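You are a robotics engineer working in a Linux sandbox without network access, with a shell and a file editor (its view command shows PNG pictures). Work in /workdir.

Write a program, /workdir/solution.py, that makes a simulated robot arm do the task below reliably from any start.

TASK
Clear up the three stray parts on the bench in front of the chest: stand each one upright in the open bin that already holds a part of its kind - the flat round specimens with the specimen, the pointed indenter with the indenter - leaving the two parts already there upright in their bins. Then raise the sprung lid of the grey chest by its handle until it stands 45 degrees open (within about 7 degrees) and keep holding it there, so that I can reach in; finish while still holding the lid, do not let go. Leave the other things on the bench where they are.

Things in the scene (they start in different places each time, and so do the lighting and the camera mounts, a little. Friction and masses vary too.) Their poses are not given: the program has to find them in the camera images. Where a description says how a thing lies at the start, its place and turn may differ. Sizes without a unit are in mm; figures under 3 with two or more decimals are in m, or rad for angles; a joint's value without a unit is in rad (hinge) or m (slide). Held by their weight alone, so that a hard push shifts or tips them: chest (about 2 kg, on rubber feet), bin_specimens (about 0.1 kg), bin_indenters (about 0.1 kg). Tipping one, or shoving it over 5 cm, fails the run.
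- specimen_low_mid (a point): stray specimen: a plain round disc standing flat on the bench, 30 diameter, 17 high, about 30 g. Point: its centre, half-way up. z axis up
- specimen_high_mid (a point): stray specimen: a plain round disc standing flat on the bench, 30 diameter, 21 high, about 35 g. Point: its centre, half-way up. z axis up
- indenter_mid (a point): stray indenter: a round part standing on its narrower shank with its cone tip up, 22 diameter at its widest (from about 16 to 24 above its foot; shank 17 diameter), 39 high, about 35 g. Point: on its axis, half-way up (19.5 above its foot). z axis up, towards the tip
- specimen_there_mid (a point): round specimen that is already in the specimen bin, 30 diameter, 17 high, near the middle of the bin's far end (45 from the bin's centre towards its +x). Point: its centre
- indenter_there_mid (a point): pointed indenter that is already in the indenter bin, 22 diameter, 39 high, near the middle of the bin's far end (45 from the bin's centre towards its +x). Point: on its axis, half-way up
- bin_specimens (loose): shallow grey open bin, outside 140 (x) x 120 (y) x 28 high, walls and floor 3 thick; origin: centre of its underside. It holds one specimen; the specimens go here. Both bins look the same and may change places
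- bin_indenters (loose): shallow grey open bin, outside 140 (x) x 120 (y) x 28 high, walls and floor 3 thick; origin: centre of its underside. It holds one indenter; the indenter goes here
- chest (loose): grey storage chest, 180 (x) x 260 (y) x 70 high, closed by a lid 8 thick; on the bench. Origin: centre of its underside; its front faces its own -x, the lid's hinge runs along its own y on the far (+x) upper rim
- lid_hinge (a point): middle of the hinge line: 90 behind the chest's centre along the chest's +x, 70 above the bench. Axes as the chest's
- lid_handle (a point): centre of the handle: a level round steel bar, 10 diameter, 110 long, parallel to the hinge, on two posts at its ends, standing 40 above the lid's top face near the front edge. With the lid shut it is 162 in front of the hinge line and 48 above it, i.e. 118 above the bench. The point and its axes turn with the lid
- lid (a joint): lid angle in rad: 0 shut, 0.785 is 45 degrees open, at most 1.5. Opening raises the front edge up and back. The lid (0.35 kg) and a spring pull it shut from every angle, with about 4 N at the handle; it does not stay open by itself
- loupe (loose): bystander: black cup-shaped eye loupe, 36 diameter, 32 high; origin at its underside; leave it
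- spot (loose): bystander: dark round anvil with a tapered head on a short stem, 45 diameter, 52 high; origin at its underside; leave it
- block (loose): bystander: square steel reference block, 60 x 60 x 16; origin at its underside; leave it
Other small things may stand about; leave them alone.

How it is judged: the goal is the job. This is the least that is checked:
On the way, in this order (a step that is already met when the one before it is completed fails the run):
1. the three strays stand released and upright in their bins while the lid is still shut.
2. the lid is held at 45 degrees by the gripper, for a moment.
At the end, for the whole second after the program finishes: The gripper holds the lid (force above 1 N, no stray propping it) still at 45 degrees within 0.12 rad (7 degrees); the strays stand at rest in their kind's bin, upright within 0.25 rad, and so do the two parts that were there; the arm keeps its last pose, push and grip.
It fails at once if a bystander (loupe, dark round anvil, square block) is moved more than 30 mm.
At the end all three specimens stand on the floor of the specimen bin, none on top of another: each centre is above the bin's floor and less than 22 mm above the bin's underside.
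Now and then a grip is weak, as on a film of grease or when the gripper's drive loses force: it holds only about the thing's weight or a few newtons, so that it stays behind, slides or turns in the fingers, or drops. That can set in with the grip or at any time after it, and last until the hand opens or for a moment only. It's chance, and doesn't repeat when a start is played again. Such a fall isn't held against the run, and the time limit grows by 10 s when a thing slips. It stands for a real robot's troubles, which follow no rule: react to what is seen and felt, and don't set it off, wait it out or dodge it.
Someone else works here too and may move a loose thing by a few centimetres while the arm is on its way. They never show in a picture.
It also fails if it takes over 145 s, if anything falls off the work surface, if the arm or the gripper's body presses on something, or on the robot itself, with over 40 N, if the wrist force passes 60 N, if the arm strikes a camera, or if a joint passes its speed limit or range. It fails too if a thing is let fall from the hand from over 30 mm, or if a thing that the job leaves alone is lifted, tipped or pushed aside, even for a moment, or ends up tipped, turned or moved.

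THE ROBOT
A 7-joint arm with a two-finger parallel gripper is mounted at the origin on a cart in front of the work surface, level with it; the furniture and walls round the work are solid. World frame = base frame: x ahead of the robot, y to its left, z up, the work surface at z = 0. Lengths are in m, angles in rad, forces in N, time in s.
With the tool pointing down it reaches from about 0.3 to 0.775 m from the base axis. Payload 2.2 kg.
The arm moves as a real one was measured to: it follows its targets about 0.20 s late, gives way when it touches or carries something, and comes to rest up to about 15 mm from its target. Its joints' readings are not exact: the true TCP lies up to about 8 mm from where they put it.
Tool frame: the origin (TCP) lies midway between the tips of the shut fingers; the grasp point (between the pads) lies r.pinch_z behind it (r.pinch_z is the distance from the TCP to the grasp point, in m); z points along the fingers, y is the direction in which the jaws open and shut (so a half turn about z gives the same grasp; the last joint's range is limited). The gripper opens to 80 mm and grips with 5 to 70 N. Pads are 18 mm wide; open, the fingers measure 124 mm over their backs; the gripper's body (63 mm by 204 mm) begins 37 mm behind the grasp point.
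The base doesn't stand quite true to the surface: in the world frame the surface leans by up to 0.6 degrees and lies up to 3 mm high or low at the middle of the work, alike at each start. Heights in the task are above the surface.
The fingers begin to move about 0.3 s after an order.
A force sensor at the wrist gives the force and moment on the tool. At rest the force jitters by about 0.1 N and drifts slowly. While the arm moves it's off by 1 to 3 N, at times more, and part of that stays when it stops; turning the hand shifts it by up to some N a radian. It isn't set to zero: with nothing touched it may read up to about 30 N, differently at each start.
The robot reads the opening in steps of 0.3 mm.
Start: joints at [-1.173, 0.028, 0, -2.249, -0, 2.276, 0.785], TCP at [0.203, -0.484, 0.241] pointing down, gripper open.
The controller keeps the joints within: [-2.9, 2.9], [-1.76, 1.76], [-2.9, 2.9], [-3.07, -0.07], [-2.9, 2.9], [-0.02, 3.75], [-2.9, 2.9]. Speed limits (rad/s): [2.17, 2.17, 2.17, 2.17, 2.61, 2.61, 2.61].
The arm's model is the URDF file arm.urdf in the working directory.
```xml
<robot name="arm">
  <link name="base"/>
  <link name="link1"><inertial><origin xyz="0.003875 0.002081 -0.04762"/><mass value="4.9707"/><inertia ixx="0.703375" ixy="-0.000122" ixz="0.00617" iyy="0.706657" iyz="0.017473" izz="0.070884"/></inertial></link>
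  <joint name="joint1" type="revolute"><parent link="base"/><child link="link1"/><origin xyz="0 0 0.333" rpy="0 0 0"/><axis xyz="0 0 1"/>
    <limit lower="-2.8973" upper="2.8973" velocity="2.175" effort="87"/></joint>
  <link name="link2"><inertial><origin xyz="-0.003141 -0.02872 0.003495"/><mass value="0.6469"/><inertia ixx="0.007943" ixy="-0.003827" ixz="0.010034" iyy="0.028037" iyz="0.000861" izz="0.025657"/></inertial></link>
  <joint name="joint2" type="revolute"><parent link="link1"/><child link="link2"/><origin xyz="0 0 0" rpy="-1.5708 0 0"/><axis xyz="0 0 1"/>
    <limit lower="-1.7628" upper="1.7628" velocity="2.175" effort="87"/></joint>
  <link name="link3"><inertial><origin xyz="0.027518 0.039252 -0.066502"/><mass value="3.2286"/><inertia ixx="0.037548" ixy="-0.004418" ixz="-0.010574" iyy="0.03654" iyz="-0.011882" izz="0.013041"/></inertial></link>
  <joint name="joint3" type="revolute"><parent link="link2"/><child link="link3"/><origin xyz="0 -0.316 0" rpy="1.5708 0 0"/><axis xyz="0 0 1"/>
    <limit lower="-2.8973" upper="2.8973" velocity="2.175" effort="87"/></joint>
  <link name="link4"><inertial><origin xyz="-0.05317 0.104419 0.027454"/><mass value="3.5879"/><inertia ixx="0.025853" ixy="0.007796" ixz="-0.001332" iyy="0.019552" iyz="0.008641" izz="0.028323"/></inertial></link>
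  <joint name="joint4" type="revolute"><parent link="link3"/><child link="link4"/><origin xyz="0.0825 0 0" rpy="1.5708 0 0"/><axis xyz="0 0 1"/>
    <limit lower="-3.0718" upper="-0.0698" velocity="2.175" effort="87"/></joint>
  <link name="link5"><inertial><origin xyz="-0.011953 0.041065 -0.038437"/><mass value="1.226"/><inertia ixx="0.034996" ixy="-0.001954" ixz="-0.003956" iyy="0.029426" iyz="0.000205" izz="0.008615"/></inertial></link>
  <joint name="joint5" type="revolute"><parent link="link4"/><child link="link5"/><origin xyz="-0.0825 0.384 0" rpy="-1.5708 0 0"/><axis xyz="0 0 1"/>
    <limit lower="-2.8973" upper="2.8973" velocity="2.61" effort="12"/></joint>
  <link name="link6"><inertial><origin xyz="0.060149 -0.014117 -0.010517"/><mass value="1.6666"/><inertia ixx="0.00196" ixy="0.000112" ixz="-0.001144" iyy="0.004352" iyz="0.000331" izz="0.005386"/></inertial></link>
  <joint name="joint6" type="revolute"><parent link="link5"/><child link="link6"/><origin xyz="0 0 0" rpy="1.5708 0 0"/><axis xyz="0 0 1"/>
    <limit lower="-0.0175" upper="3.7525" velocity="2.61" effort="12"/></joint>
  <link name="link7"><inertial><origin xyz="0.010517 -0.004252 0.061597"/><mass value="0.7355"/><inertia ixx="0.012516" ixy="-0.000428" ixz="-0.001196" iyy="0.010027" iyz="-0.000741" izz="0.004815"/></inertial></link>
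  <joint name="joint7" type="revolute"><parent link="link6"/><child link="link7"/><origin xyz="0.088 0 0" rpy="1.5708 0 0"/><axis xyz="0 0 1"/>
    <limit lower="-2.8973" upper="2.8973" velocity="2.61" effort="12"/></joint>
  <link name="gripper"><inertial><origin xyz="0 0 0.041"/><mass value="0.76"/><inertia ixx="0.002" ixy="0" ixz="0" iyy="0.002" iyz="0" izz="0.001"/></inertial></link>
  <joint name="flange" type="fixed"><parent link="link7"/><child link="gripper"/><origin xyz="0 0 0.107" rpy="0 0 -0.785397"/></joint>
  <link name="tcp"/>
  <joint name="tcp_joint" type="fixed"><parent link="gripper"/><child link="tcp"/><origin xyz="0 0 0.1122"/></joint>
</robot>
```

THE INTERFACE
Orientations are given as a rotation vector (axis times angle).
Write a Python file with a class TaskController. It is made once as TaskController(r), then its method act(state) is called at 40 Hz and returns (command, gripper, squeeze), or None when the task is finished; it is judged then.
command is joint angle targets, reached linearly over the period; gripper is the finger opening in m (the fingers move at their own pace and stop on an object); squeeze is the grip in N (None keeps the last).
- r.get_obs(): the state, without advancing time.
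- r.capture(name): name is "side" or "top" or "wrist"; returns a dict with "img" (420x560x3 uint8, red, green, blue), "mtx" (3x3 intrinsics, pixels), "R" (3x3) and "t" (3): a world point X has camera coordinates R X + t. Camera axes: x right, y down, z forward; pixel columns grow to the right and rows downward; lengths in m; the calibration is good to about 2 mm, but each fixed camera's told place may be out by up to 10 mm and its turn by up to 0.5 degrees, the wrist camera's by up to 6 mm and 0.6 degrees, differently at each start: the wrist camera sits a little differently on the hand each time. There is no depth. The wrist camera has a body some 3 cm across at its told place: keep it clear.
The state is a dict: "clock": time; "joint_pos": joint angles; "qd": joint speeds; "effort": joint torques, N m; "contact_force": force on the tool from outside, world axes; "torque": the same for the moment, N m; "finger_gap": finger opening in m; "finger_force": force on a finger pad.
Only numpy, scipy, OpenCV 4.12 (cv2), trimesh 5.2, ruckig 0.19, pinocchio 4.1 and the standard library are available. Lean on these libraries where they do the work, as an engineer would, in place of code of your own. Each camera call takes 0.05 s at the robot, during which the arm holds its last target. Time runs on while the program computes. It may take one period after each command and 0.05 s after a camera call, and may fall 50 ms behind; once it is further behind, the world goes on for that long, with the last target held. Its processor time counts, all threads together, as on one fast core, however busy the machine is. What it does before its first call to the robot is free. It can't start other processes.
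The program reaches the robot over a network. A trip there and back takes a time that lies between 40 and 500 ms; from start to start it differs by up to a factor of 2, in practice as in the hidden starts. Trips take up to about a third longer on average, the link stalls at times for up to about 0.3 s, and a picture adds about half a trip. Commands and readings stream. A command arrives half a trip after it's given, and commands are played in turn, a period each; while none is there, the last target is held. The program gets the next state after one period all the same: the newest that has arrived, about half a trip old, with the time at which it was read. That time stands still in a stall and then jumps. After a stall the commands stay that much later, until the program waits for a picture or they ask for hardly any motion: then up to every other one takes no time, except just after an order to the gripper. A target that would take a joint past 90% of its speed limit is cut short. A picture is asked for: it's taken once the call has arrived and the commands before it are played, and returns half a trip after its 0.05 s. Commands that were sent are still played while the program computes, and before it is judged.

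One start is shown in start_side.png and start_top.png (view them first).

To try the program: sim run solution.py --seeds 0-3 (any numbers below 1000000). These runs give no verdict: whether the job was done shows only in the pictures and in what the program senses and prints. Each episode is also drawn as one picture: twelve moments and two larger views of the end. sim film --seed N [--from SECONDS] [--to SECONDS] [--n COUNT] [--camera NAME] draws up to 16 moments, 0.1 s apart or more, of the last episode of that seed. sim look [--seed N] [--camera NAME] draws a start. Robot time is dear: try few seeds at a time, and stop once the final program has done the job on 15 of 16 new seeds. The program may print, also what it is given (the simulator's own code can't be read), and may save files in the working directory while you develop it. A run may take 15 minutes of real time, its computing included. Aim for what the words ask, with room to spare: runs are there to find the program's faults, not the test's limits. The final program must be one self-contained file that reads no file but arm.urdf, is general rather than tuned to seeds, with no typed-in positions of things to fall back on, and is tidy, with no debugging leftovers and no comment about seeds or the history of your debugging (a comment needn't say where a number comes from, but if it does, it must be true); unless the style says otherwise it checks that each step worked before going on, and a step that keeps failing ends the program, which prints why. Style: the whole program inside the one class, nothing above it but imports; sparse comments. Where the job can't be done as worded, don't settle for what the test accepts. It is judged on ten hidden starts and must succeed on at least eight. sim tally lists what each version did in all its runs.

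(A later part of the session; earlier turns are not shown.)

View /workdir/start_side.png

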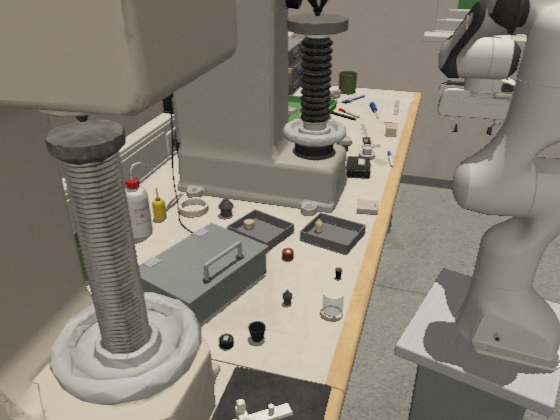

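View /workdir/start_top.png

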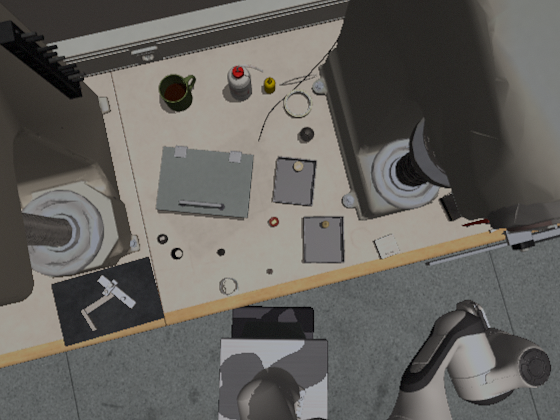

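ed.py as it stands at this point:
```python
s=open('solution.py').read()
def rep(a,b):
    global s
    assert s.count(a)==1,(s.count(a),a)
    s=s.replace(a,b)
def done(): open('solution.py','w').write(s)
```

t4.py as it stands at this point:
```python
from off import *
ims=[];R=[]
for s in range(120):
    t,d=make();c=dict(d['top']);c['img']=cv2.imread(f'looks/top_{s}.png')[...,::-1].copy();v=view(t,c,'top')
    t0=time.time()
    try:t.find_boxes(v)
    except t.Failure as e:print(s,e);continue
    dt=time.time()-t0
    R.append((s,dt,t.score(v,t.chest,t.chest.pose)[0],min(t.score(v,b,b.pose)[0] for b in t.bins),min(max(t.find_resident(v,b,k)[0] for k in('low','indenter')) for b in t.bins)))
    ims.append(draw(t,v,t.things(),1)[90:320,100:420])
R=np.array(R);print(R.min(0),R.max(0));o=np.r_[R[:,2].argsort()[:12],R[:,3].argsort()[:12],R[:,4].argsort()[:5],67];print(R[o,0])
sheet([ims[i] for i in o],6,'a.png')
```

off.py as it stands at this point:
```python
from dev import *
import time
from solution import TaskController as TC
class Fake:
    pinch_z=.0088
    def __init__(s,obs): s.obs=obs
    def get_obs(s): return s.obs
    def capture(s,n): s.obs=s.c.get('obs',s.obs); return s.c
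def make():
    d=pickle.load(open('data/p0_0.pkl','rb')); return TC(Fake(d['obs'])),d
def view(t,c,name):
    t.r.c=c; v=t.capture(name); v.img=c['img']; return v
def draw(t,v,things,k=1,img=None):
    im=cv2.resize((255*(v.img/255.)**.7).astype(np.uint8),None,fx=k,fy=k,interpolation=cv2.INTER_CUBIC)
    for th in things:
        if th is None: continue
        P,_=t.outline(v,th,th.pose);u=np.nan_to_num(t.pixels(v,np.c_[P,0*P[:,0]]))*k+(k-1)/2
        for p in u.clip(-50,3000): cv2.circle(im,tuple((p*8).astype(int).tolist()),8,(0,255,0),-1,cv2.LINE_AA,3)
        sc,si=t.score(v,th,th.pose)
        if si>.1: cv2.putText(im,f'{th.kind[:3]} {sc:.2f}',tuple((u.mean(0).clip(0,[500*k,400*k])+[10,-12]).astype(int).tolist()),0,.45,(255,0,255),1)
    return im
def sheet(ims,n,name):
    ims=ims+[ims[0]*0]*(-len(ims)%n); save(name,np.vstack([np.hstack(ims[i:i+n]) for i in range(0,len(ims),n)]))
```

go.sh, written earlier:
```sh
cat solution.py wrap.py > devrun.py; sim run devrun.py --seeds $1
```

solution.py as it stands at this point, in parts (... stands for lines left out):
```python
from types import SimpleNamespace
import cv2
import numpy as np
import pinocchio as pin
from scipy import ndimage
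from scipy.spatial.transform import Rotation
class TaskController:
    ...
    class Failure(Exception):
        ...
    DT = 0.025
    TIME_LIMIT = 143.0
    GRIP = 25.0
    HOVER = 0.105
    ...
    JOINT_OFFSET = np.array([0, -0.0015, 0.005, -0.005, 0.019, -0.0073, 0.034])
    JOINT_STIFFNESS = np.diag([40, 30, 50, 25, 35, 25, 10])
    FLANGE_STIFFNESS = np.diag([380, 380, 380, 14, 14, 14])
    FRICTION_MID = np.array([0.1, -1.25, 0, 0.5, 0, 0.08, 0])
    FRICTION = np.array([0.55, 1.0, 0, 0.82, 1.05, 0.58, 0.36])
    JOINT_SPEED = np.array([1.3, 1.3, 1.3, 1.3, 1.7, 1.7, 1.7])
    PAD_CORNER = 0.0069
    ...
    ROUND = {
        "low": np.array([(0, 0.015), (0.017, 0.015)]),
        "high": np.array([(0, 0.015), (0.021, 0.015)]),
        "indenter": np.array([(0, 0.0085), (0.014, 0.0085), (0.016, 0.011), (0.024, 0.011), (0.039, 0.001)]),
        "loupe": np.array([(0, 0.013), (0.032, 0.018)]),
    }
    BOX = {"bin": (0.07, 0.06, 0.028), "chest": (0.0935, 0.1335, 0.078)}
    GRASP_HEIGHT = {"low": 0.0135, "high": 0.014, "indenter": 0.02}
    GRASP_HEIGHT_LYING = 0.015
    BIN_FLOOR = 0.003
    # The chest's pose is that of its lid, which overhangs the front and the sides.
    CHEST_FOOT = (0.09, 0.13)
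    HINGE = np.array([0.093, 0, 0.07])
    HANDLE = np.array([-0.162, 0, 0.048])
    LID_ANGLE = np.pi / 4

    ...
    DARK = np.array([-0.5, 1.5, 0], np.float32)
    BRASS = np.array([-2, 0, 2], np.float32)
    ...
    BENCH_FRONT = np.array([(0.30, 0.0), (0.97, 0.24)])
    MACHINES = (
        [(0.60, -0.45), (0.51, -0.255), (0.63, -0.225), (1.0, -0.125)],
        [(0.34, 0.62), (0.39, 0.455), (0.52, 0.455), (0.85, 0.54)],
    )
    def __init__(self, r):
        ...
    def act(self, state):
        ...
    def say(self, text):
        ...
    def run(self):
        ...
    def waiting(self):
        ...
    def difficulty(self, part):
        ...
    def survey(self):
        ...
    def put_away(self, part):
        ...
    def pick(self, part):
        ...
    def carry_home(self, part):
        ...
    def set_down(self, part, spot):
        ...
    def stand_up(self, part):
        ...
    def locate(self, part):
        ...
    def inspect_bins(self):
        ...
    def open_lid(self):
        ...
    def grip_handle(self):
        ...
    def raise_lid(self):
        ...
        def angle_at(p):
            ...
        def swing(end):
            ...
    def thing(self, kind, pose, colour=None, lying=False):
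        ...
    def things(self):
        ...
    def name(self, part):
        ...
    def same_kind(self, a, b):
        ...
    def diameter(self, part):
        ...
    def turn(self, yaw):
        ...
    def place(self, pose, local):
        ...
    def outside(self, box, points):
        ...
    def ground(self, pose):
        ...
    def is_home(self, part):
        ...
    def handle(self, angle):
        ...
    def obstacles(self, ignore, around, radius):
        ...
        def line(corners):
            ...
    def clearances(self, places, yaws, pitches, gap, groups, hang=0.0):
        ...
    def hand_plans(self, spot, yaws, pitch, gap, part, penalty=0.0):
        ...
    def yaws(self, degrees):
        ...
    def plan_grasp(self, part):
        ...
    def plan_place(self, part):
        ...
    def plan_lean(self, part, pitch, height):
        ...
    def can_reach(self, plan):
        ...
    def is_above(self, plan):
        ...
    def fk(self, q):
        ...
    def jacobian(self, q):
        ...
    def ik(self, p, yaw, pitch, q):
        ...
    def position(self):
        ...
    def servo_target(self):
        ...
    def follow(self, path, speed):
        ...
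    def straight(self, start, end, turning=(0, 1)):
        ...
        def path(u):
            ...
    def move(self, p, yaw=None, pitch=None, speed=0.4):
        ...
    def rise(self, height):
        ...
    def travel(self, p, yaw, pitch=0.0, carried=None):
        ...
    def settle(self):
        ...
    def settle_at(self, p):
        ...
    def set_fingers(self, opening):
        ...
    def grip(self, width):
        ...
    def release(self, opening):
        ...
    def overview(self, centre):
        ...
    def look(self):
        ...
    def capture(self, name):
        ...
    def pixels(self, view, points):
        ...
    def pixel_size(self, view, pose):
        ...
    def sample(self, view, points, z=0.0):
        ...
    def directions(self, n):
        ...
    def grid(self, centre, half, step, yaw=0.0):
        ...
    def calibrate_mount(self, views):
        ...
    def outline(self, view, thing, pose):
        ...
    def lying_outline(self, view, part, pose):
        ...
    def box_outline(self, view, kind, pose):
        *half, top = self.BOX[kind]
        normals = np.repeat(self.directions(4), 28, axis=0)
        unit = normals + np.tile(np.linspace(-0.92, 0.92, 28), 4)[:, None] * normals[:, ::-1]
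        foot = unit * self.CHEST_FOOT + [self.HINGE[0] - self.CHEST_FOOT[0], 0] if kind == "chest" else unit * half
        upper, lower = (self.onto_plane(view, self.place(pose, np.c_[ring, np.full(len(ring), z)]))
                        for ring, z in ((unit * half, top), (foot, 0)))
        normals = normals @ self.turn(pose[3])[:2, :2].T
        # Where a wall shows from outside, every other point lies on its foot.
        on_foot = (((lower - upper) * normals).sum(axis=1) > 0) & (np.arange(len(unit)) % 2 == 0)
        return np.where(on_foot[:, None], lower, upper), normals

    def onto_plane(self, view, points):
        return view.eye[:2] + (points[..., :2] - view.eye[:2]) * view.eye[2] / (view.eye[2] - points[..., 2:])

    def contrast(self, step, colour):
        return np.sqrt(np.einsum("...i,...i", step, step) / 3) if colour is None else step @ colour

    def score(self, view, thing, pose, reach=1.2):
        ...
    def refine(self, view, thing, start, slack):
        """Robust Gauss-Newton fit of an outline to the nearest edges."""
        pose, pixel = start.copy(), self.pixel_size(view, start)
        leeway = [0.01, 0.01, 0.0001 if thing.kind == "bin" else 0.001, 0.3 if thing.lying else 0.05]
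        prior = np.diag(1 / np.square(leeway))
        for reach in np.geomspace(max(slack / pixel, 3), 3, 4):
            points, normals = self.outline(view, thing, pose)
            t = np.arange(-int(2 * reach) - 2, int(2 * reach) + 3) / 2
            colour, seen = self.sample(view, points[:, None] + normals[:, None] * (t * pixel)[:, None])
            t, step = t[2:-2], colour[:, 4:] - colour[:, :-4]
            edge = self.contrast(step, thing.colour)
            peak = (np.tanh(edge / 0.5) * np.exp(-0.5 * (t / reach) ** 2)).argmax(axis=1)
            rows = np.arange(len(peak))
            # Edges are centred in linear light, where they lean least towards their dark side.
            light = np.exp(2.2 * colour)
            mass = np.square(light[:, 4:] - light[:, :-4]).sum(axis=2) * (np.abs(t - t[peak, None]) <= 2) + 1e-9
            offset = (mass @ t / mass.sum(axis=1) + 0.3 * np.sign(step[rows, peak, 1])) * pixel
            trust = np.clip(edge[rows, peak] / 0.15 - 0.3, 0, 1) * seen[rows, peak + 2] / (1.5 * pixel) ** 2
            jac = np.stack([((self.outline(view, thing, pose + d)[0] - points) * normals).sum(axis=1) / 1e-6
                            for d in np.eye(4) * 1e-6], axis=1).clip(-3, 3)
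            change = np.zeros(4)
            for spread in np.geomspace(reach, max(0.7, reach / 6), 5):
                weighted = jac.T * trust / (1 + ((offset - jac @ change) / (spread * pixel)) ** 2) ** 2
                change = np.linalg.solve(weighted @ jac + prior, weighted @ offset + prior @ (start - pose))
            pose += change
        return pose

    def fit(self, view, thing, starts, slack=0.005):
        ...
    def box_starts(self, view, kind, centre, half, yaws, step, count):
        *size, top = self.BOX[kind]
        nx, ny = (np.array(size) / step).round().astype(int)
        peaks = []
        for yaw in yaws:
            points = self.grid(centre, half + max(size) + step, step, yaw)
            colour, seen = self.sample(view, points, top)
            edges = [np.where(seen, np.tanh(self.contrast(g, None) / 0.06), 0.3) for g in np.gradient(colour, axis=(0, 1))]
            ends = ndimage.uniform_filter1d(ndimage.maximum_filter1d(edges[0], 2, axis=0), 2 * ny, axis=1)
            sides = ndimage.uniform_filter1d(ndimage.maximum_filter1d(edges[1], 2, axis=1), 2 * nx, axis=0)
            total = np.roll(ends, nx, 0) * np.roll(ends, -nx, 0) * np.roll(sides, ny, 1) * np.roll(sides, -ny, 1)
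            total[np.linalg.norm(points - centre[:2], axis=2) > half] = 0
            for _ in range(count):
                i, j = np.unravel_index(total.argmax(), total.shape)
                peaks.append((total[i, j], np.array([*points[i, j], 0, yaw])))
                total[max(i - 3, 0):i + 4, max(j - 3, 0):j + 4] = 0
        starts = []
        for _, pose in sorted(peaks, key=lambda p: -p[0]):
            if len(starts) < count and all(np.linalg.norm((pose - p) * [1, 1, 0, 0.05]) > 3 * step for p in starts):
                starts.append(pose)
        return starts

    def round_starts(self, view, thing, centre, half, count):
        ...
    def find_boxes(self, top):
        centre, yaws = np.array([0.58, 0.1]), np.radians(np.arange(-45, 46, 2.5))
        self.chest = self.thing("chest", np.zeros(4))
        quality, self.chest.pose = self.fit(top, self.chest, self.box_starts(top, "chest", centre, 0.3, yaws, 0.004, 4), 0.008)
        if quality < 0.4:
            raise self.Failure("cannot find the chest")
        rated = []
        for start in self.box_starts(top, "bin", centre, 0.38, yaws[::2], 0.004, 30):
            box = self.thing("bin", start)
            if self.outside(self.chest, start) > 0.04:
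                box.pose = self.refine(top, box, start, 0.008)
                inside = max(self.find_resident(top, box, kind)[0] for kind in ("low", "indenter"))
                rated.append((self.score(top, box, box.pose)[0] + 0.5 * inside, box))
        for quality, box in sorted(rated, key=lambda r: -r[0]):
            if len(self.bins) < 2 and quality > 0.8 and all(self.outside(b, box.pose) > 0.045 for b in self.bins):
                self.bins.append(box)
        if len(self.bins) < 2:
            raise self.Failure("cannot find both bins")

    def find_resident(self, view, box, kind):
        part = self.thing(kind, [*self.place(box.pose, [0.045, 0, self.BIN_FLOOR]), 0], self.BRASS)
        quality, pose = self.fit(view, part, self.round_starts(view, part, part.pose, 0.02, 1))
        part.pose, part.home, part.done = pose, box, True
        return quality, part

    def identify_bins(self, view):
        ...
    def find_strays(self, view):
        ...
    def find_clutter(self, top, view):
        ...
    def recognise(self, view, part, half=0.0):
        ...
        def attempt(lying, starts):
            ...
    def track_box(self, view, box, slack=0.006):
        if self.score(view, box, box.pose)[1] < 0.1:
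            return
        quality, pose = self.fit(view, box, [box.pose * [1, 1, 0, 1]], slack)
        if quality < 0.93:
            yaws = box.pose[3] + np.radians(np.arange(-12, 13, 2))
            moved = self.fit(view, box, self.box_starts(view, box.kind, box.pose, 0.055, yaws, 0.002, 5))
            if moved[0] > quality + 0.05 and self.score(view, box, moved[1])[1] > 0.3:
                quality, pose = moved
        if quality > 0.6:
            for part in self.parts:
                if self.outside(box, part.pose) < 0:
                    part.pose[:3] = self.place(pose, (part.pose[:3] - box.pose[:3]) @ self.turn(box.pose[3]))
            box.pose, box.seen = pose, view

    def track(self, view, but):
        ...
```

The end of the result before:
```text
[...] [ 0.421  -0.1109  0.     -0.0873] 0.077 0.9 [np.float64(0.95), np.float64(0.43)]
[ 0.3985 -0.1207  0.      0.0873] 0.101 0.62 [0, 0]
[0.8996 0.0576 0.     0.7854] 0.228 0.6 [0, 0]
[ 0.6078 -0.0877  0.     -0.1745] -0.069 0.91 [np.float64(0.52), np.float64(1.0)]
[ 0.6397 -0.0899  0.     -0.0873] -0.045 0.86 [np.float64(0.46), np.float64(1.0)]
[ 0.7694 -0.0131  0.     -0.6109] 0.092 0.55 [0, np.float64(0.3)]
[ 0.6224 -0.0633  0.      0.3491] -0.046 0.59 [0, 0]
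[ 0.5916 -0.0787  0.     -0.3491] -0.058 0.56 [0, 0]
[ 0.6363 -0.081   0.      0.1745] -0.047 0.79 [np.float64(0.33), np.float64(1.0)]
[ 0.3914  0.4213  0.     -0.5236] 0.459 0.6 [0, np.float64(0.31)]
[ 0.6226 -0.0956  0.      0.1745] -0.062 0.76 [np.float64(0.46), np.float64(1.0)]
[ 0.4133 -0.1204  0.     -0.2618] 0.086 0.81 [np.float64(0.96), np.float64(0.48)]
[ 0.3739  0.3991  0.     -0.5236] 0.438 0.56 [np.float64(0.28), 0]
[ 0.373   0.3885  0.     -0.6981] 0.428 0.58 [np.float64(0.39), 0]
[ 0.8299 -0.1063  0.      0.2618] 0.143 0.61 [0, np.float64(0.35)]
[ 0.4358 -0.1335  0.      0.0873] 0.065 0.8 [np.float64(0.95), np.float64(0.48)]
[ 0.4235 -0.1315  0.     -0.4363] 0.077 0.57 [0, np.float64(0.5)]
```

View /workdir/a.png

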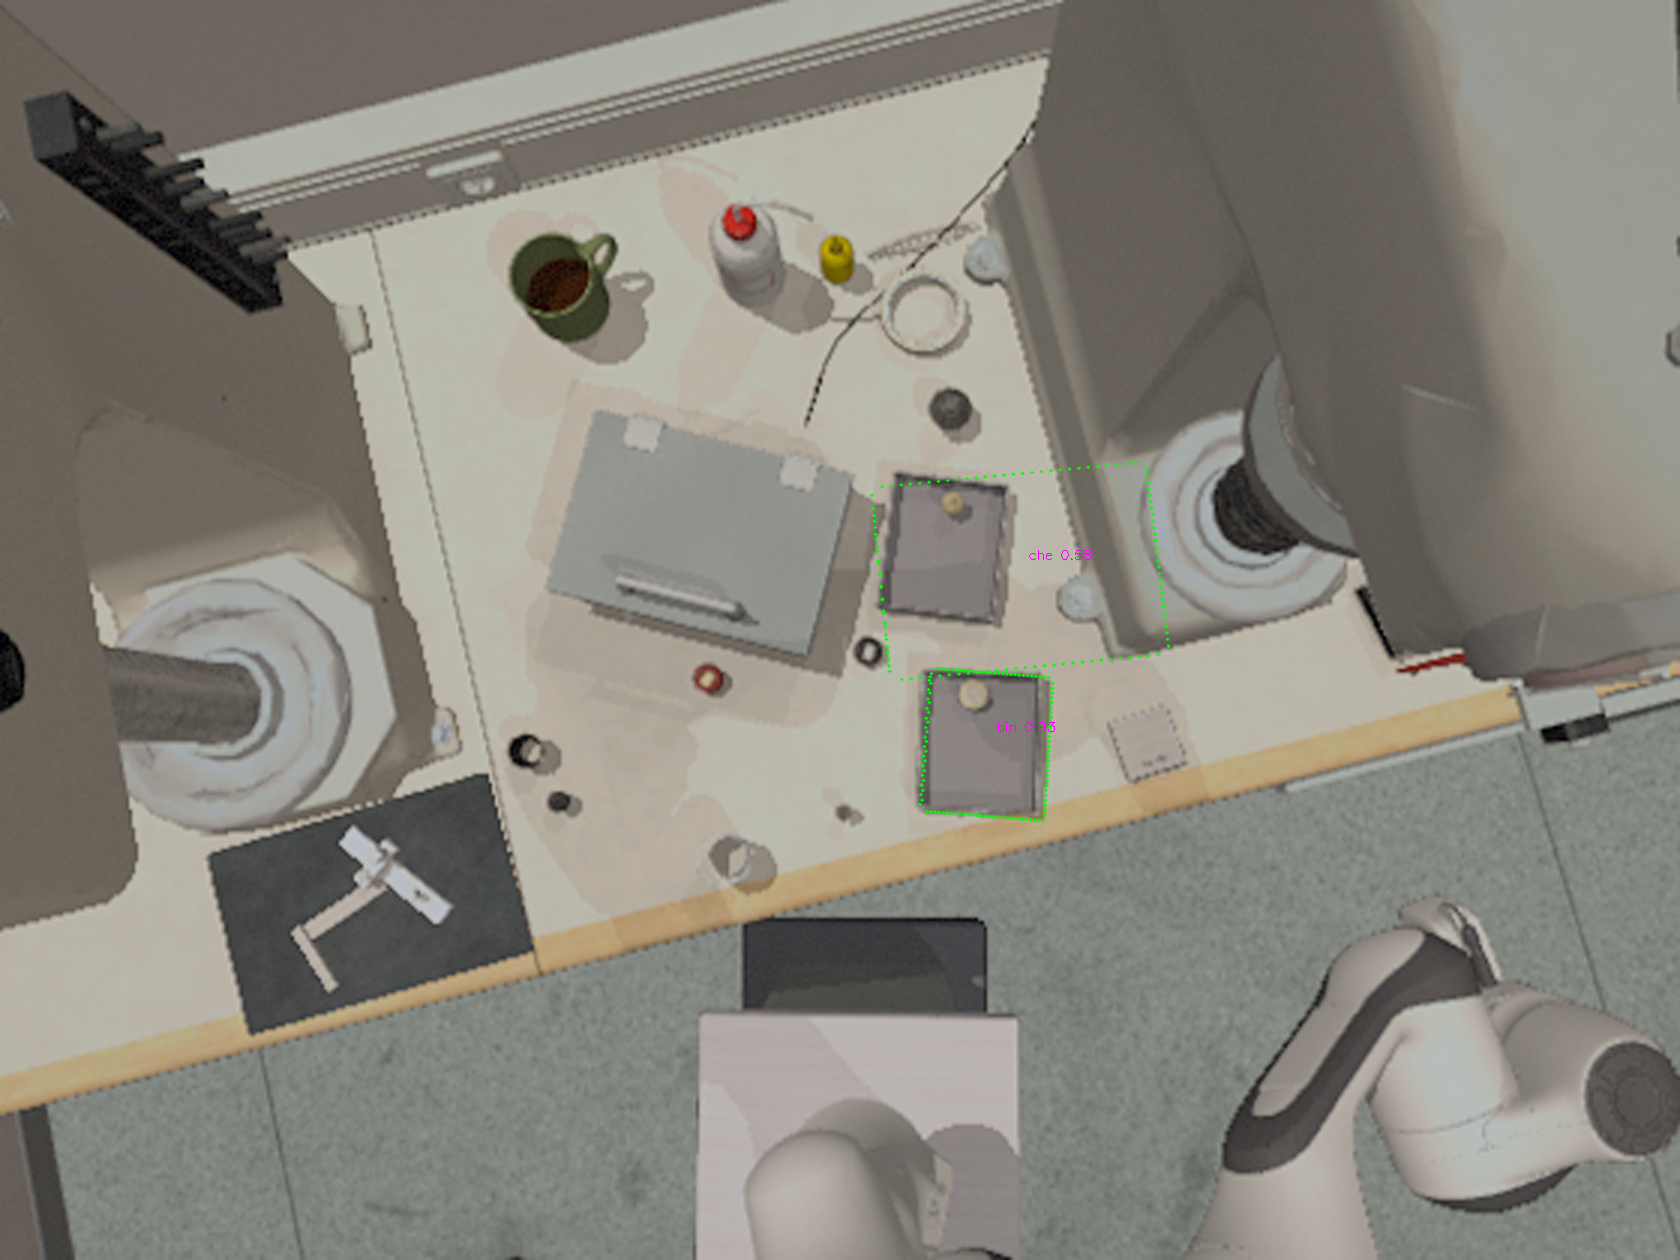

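```bash
cd /workdir; python3 - <<'E'
from ed import *
a=s.index("        self.chest = self.thing(\"chest\", np.zeros(4))");b=s.index("        rated = []")
rep(s[a:b],"")
rep('''            if self.outside(self.chest, start) > 0.04:
                box.pose = self.refine(top, box, start, 0.008)
                inside = max(self.find_resident(top, box, kind)[0] for kind in ("low", "indenter"))
                rated.append((self.score(top, box, box.pose)[0] + 0.5 * inside, box))
''','''            box.pose = self.refine(top, box, start, 0.008)
            inside = max(self.find_resident(top, box, kind)[0] for kind in ("low", "indenter"))
            rated.append((self.score(top, box, box.pose)[0] + 0.5 * inside, box))
''')
rep('''            raise self.Failure("cannot find both bins")
''','''            raise self.Failure("cannot find both bins")
        starts = [start for start in self.box_starts(top, "chest", centre, 0.3, yaws, 0.004, 6)
                  if all(self.outside(self.thing("chest", start), b.pose) > 0.035 for b in self.bins)]
        self.chest = self.thing("chest", np.zeros(4))
        quality, self.chest.pose = self.fit(top, self.chest, starts, 0.008)
        if quality < 0.4:
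            raise self.Failure("cannot find the chest")
''')
rep('''            total[np.linalg.norm(points - centre[:2], axis=2) > half] = 0
''','''            if kind == "chest":
                total *= (1 - ndimage.uniform_filter(np.maximum(*edges), (2 * nx - 6, 2 * ny - 6))) ** 3
            total[np.linalg.norm(points - centre[:2], axis=2) > half] = 0
''')
done()
E
python3 t4.py; cp a.png b.png; cat > t6.py <<'E'
from off import *
import glob
ims=[]
for d in ['rec/215336_2097','rec/215336_2575','rec/215336_123','rec/215336_1776']:
    fs=sorted(glob.glob(d+'/*.pkl'));t,_=make();n=0
    for i,f in enumerate(fs[3:-5],3):
        c=pickle.load(open(f,'rb'));a,t.mount_shift,cl=pickle.load(open(fs[i-1].replace('.pkl','.after'),'rb'))
        if c['obs']['finger_force']<5: continue
        t.held_gap=.03;v=view(t,c,'wrist');bs=[t.thing(*x) for x in a if x[0]=='bin']
        for b in bs: t.track_box(v,b)
        ims.append(draw(t,v,bs))
sheet(ims,4,'a.png')
E
python3 t6.py
```

View /workdir/a.png

View /workdir/b.png

```text
[0.     0.3619 0.5378 0.7821 0.6184] [119.       0.5162   0.9415   0.9914   0.9952]
[ 67.  96. 117.  25.  86.  33. 114.  92.  68. 100. 102.  22. 117.  86.  60. 110.  97.  20.  28. 104.  74.  11. 102.  44. 113.  24.  35.  95.  54.
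  67.]
```

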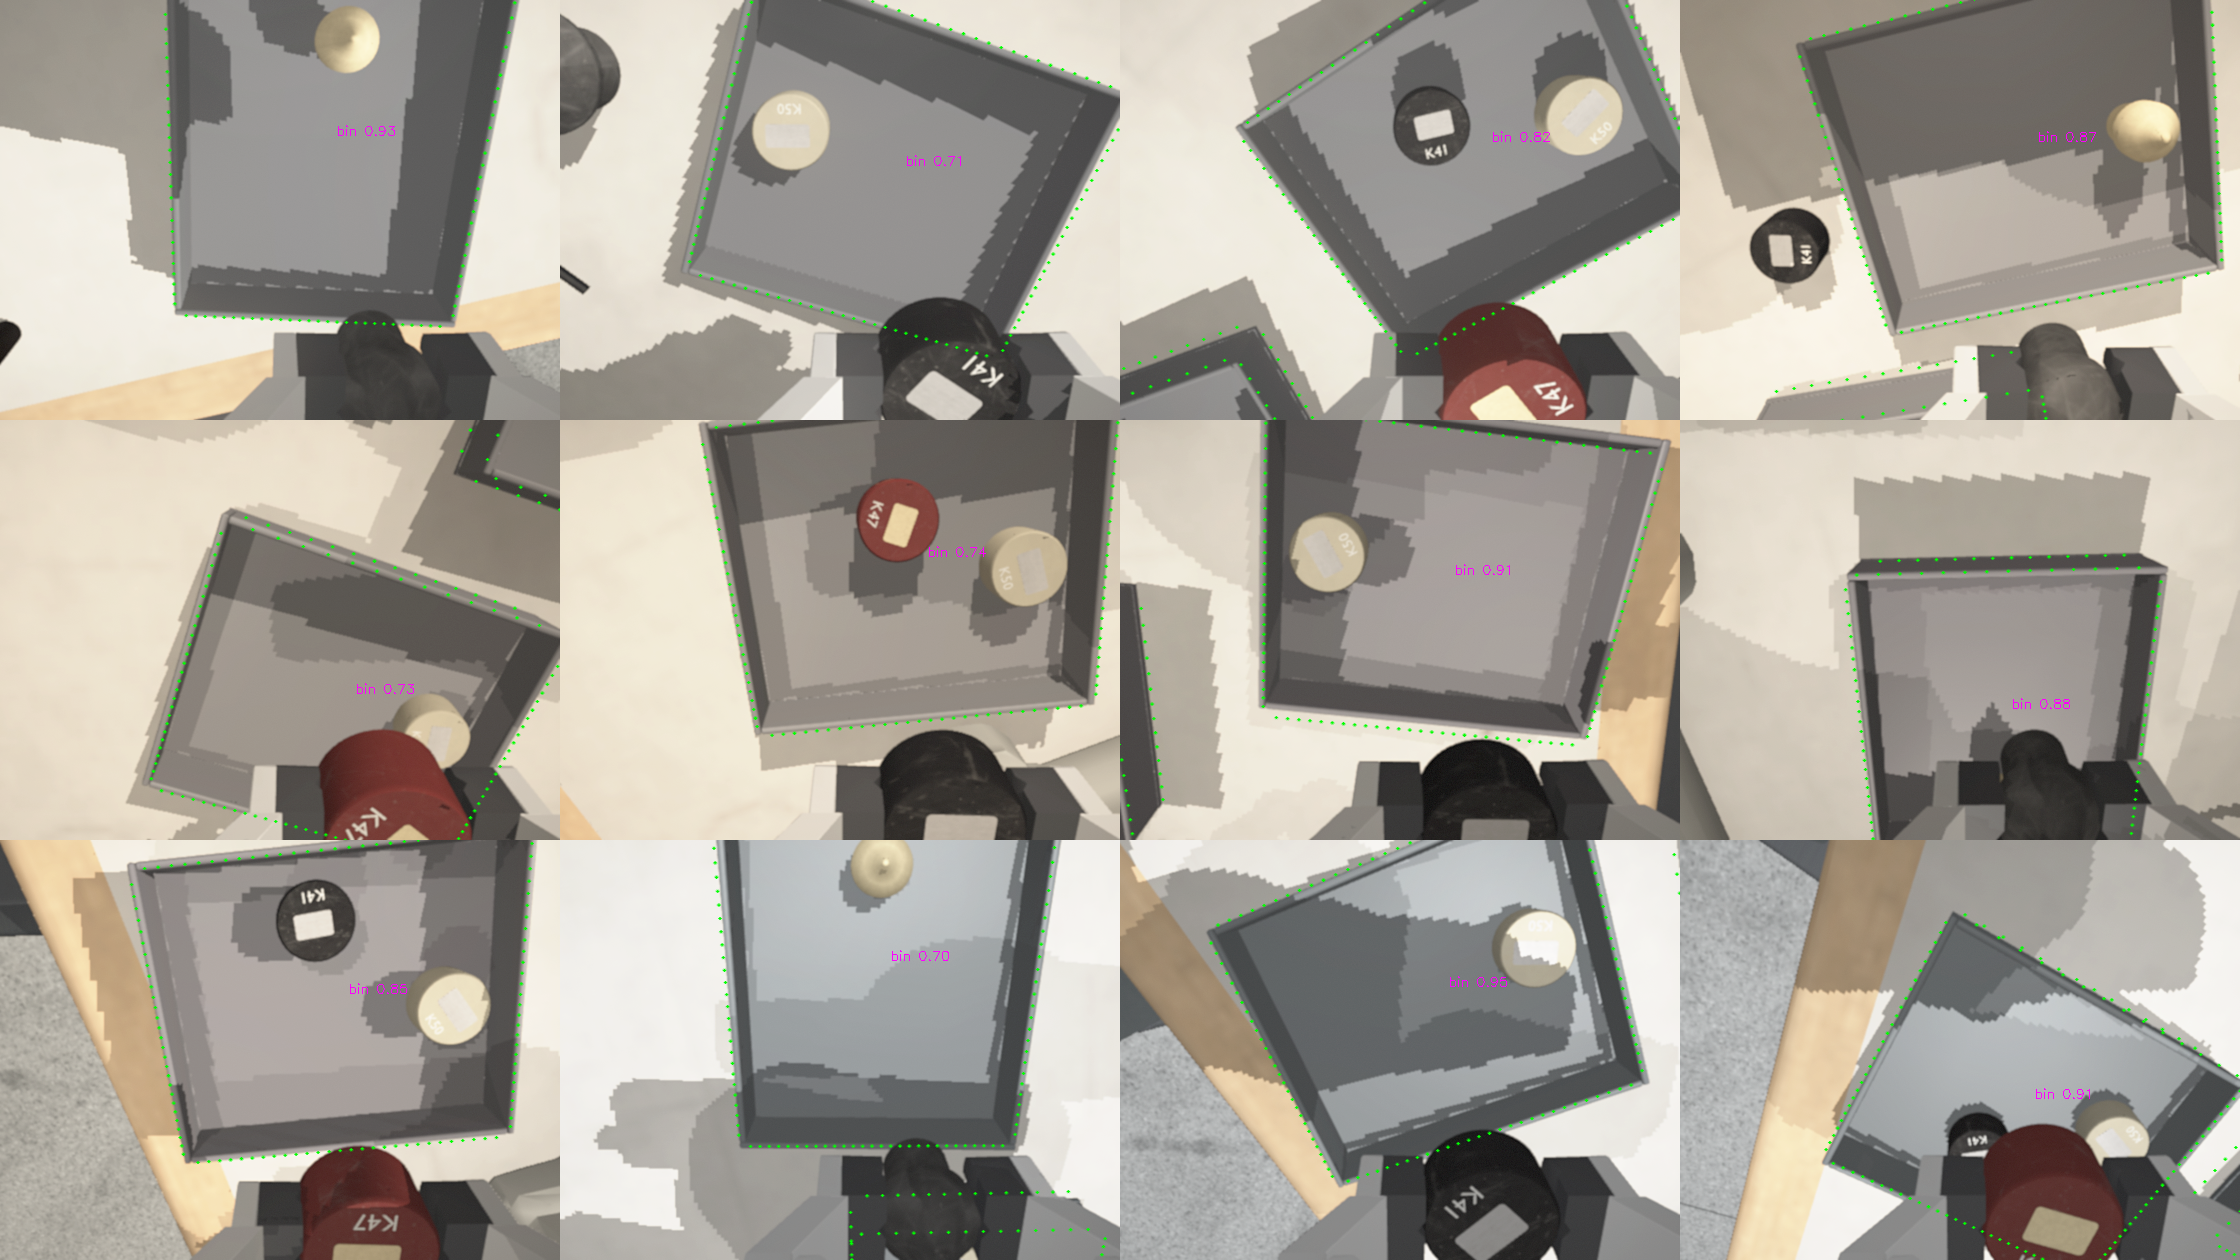

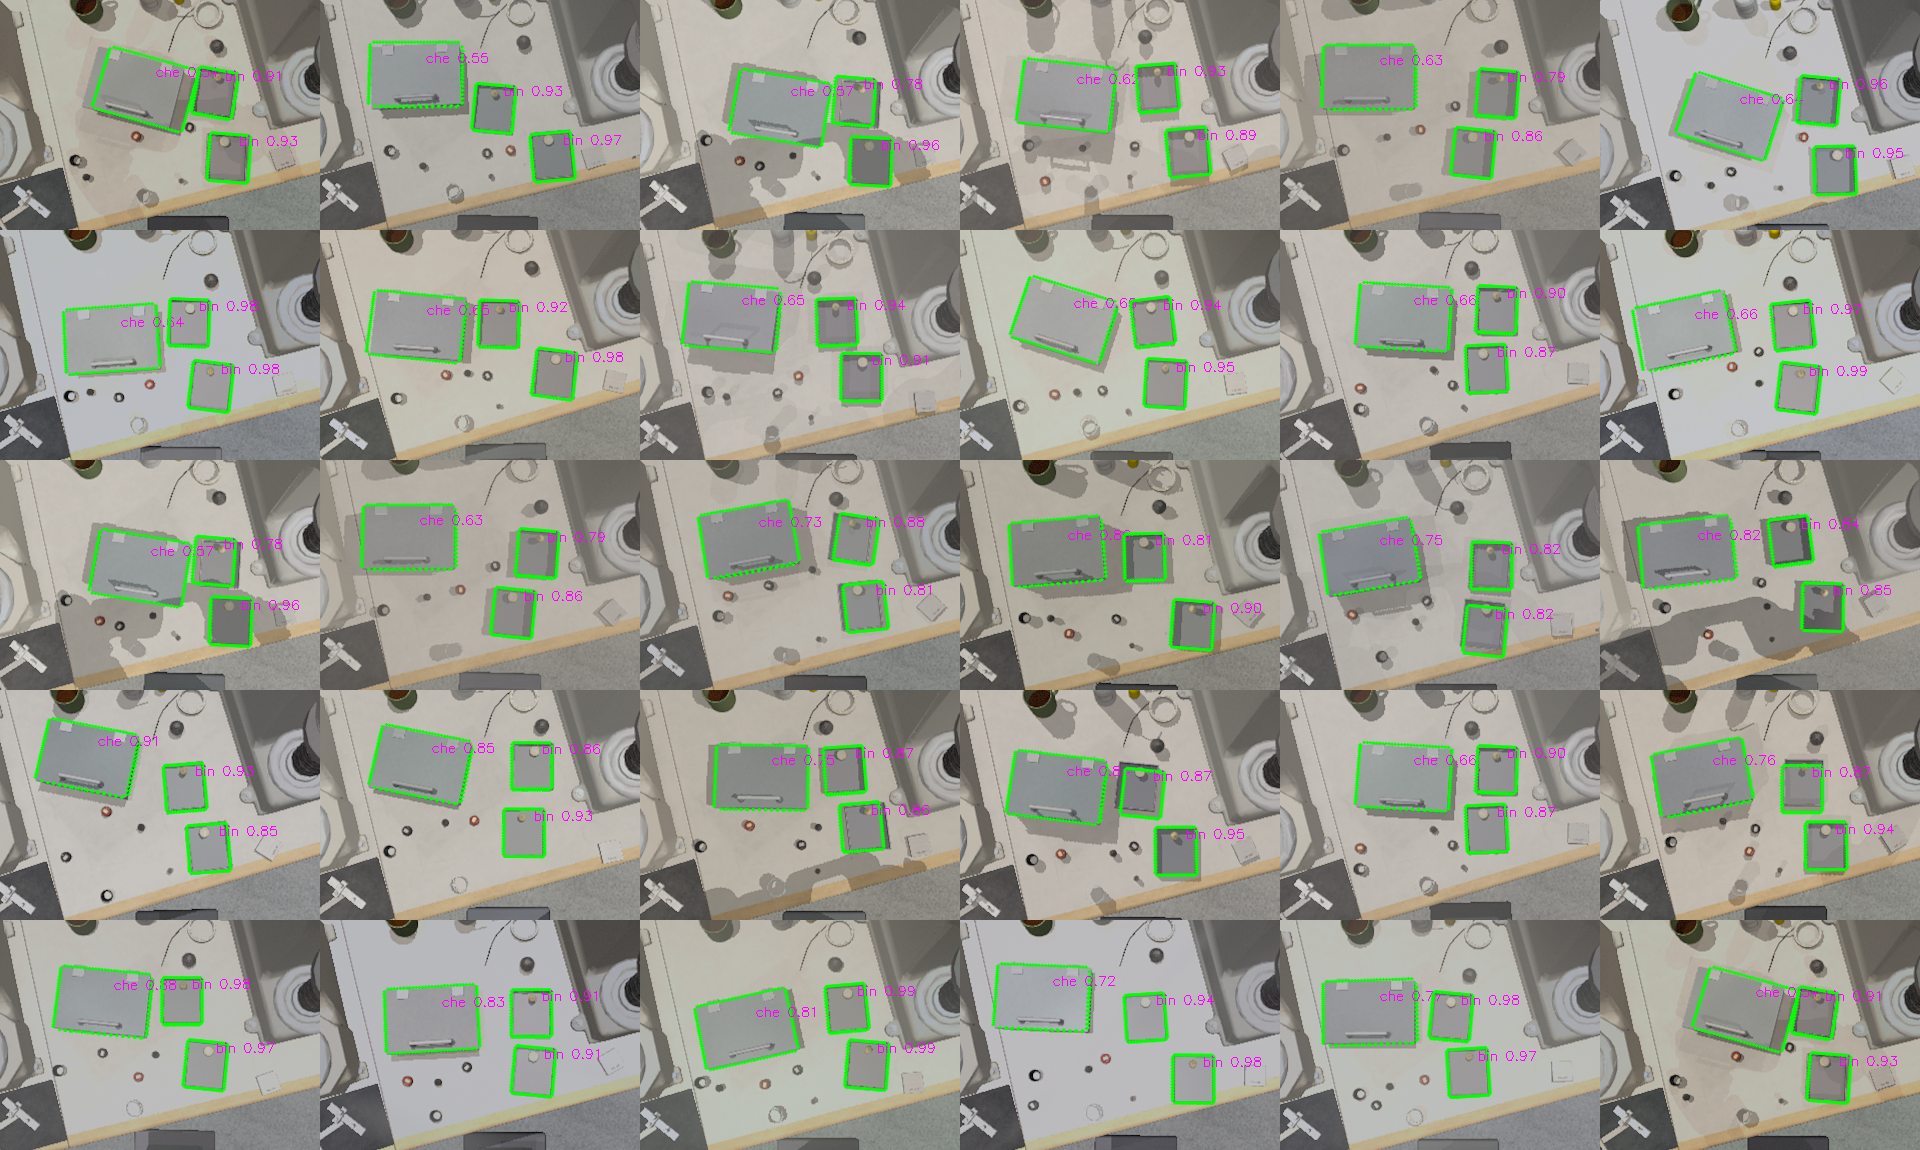

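```bash
cd /workdir; python3 - <<'E'
from ed import *
a=s.index("        normals = np.repeat(self.directions(4), 28, axis=0)");b=s.index("    def onto_plane")
rep(s[a:b],'''        normals = np.repeat(self.directions(4), 36, axis=0)
        unit = normals + np.tile(np.linspace(-0.92, 0.92, 36), 4)[:, None] * normals[:, ::-1]
        # Every third point lies on a bin's inner rim, another third on a wall's foot where that shows.
        third = np.arange(len(unit))[:, None] % 3
        rim = unit * half - self.BIN_WALL * normals * (third == 1) * (kind == "bin")
        foot = unit * self.CHEST_FOOT + [self.HINGE[0] - self.CHEST_FOOT[0], 0] if kind == "chest" else unit * half
        upper, lower = (self.onto_plane(view, self.place(pose, np.c_[ring, np.full(len(ring), z)]))
                        for ring, z in ((rim, top), (foot, 0)))
        normals = normals @ self.turn(pose[3])[:2, :2].T
        shows = ((lower - upper) * normals).sum(axis=1, keepdims=True) > 0
        return np.where(shows & (third == 0), lower, upper), normals

''')
rep("    BIN_FLOOR = 0.003","    BIN_FLOOR = BIN_WALL = 0.003")
rep("0.0001 if thing.kind == \"bin\"","0.0003 if thing.kind == \"bin\"")
rep('''        quality, pose = self.fit(view, box, [box.pose * [1, 1, 0, 1]], slack)
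        if quality < 0.93:''','''        quality, pose = self.fit(view, box, [box.pose * [1, 1, 0, 1]], slack)
        if quality and box.kind == "bin":
            nearby = [[*self.place(pose, [*d, 0])[:2], 0, pose[3]] for d in self.directions(8) * 0.003]
            quality, pose = self.fit(view, box, np.vstack([pose, nearby]), 0)
        if quality < 0.9:''')
rep("        if quality > 0.6:\n            for part","        if quality > 0.55:\n            for part")
done()
E
python3 t6.py; cp a.png c.png; python3 t4.py;  sh go.sh 65,93,15,67 | cut -c1-200
```

View /workdir/c.png

```text
[0.     0.429  0.5389 0.7574 0.6165] [119.       0.5745   0.9423   0.9617   0.9919]
[ 67. 117.  25.  86.  68.  33. 100.  96. 102. 114.  92.  22. 117.  86.  20.  97. 104. 110.  24.  83.  58.  44. 116. 107. 113. 115.  35.  92.  24.
  67.]
seed 65: stopped at 9.22 s: the program stopped with an error, or used up its computing time (9.22 s, 1.1 s of it while the program computed)
  peaks (forces smoothed over 0.04 s; joint_speed as a share of its limit): {'wrist_N': 1.85, 'joint_speed': 0.51}; upsets: ['specimen_low was moved 23 mm at 8.3 s']
  printed:
    Traceback (most recent call last):
      File "/workdir/devrun.py", line 1025, in act
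        o=super().act(st); s.snap()
      File "/workdir/devrun.py", line 93, in act
        next(self.job)
        ~~~~^^^^^^^^^^
      File "/workdir/devrun.py", line 110, in run
        yield from self.put_away(min(self.waiting(), key=self.difficulty))
      File "/workdir/devrun.py", line 150, in put_away
        if (yield from self.pick(part)):
            ^^^^^^^^^^^^^^^^^^^^^^^^^^
      File "/workdir/devrun.py", line 168, in pick
        if not self.recognise(view, part, 0.06):
               ~~~~~~~~~~~~~~^^^^^^^^^^^^^^^^^^
      File "/workdir/devrun.py", line 1021, in recognise
        q=super().recognise(v,p,half)
      File "/workdir/devrun.py", line 949, in recognise
        levels = [0] + [self.BOX["chest"][2]] * (self.outside(self.chest, part.pose) < half and part.tries > 0)
                       ~~~~~~~~~~~~~~~~~~~~~~~^~~~~~~~~~~~~~~~~~~~~~~~~~~~~~~~~~~~~~~~~~~~~~~~~~~~~~~~~~~~~~~~~
    TypeError: can't multiply sequence by non-int of type 'numpy.bool'
    /workdir/rec/216198_138
seed 93: stopped at 10.70 s: the program stopped with an error, or used up its computing time (10.7 s, 1.11 s of it while the program computed)
  peaks (forces smoothed over 0.04 s; joint_speed as a share of its limit): {'wrist_N': 1.82, 'joint_speed': 0.48}
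  printed:
    Traceback (most recent call last):
      File "/workdir/devrun.py", line 1025, in act
        o=super().act(st); s.snap()
      File "/workdir/devrun.py", line 93, in act
        next(self.job)
        ~~~~^^^^^^^^^^
      File "/workdir/devrun.py", line 110, in run
        yield from self.put_away(min(self.waiting(), key=self.difficulty))
      File "/workdir/devrun.py", line 150, in put_away
        if (yield from self.pick(part)):
            ^^^^^^^^^^^^^^^^^^^^^^^^^^
      File "/workdir/devrun.py", line 168, in pick
        if not self.recognise(view, part, 0.06):
               ~~~~~~~~~~~~~~^^^^^^^^^^^^^^^^^^
      File "/workdir/devrun.py", line 1021, in recognise
        q=super().recognise(v,p,half)
      File "/workdir/devrun.py", line 949, in recognise
        levels = [0] + [self.BOX["chest"][2]] * (self.outside(self.chest, part.pose) < half and part.tries > 0)
                       ~~~~~~~~~~~~~~~~~~~~~~~^~~~~~~~~~~~~~~~~~~~~~~~~~~~~~~~~~~~~~~~~~~~~~~~~~~~~~~~~~~~~~~~~
    TypeError: can't multiply sequence by non-int of type 'numpy.bool'
    /workdir/rec/216198_2066
seed 15: ran (9.52 s, 0.66 s of it while the program computed)
  peaks (forces smoothed over 0.04 s; joint_speed as a share of its limit): {'wrist_N': 1.82, 'joint_speed': 0.45}
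  printed:
    /workdir/rec/216199_454
    [  6.5 s] giving up: cannot tell the bins apart
    mount [0.4 4.6 3.8]
seed 67: stopped at 10.02 s: the program stopped with an error, or used up its computing time (10.02 s, 1.2 s of it while the program computed)
  peaks (forces smoothed over 0.04 s; joint_speed as a share of its limit): {'wrist_N': 1.83, 'joint_speed': 0.47}
  printed:
    Traceback (most recent call last):
      File "/workdir/devrun.py", line 1025, in act
        o=super().act(st); s.snap()
      File "/workdir/devrun.py", line 93, in act
        next(self.job)
        ~~~~^^^^^^^^^^
      File "/workdir/devrun.py", line 110, in run
        yield from self.put_away(min(self.waiting(), key=self.difficulty))
      File "/workdir/devrun.py", line 150, in put_away
        if (yield from self.pick(part)):
            ^^^^^^^^^^^^^^^^^^^^^^^^^^
      File "/workdir/devrun.py", line 167, in pick
        self.track(view, but=part)
        ~~~~~~~~~~^^^^^^^^^^^^^^^^
      File "/workdir/devrun.py", line 985, in track
        self.recognise(view, thing, 0 if thing.done or thing.lying else 0.05)
        ~~~~~~~~~~~~~~^^^^^^^^^^^^^^^^^^^^^^^^^^^^^^^^^^^^^^^^^^^^^^^^^^^^^^^
      File "/workdir/devrun.py", line 1021, in recognise
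        q=super().recognise(v,p,half)
      File "/workdir/devrun.py", line 949, in recognise
        levels = [0] + [self.BOX["chest"][2]] * (self.outside(self.chest, part.pose) < half and part.tries > 0)
                       ~~~~~~~~~~~~~~~~~~~~~~~^~~~~~~~~~~~~~~~~~~~~~~~~~~~~~~~~~~~~~~~~~~~~~~~~~~~~~~~~~~~~~~~~
    TypeError: can't multiply sequence by non-int of type 'numpy.bool'
    /workdir/rec/216199_385
seed 15 drawn, picture: /workdir/pics/film_19_15.png
seed 65 drawn, picture: /workdir/pics/film_19_65.png
seed 67 drawn, picture: /workdir/pics/film_19_67.png
seed 93 drawn, picture: /workdir/pics/film_19_93.png
4 run
```

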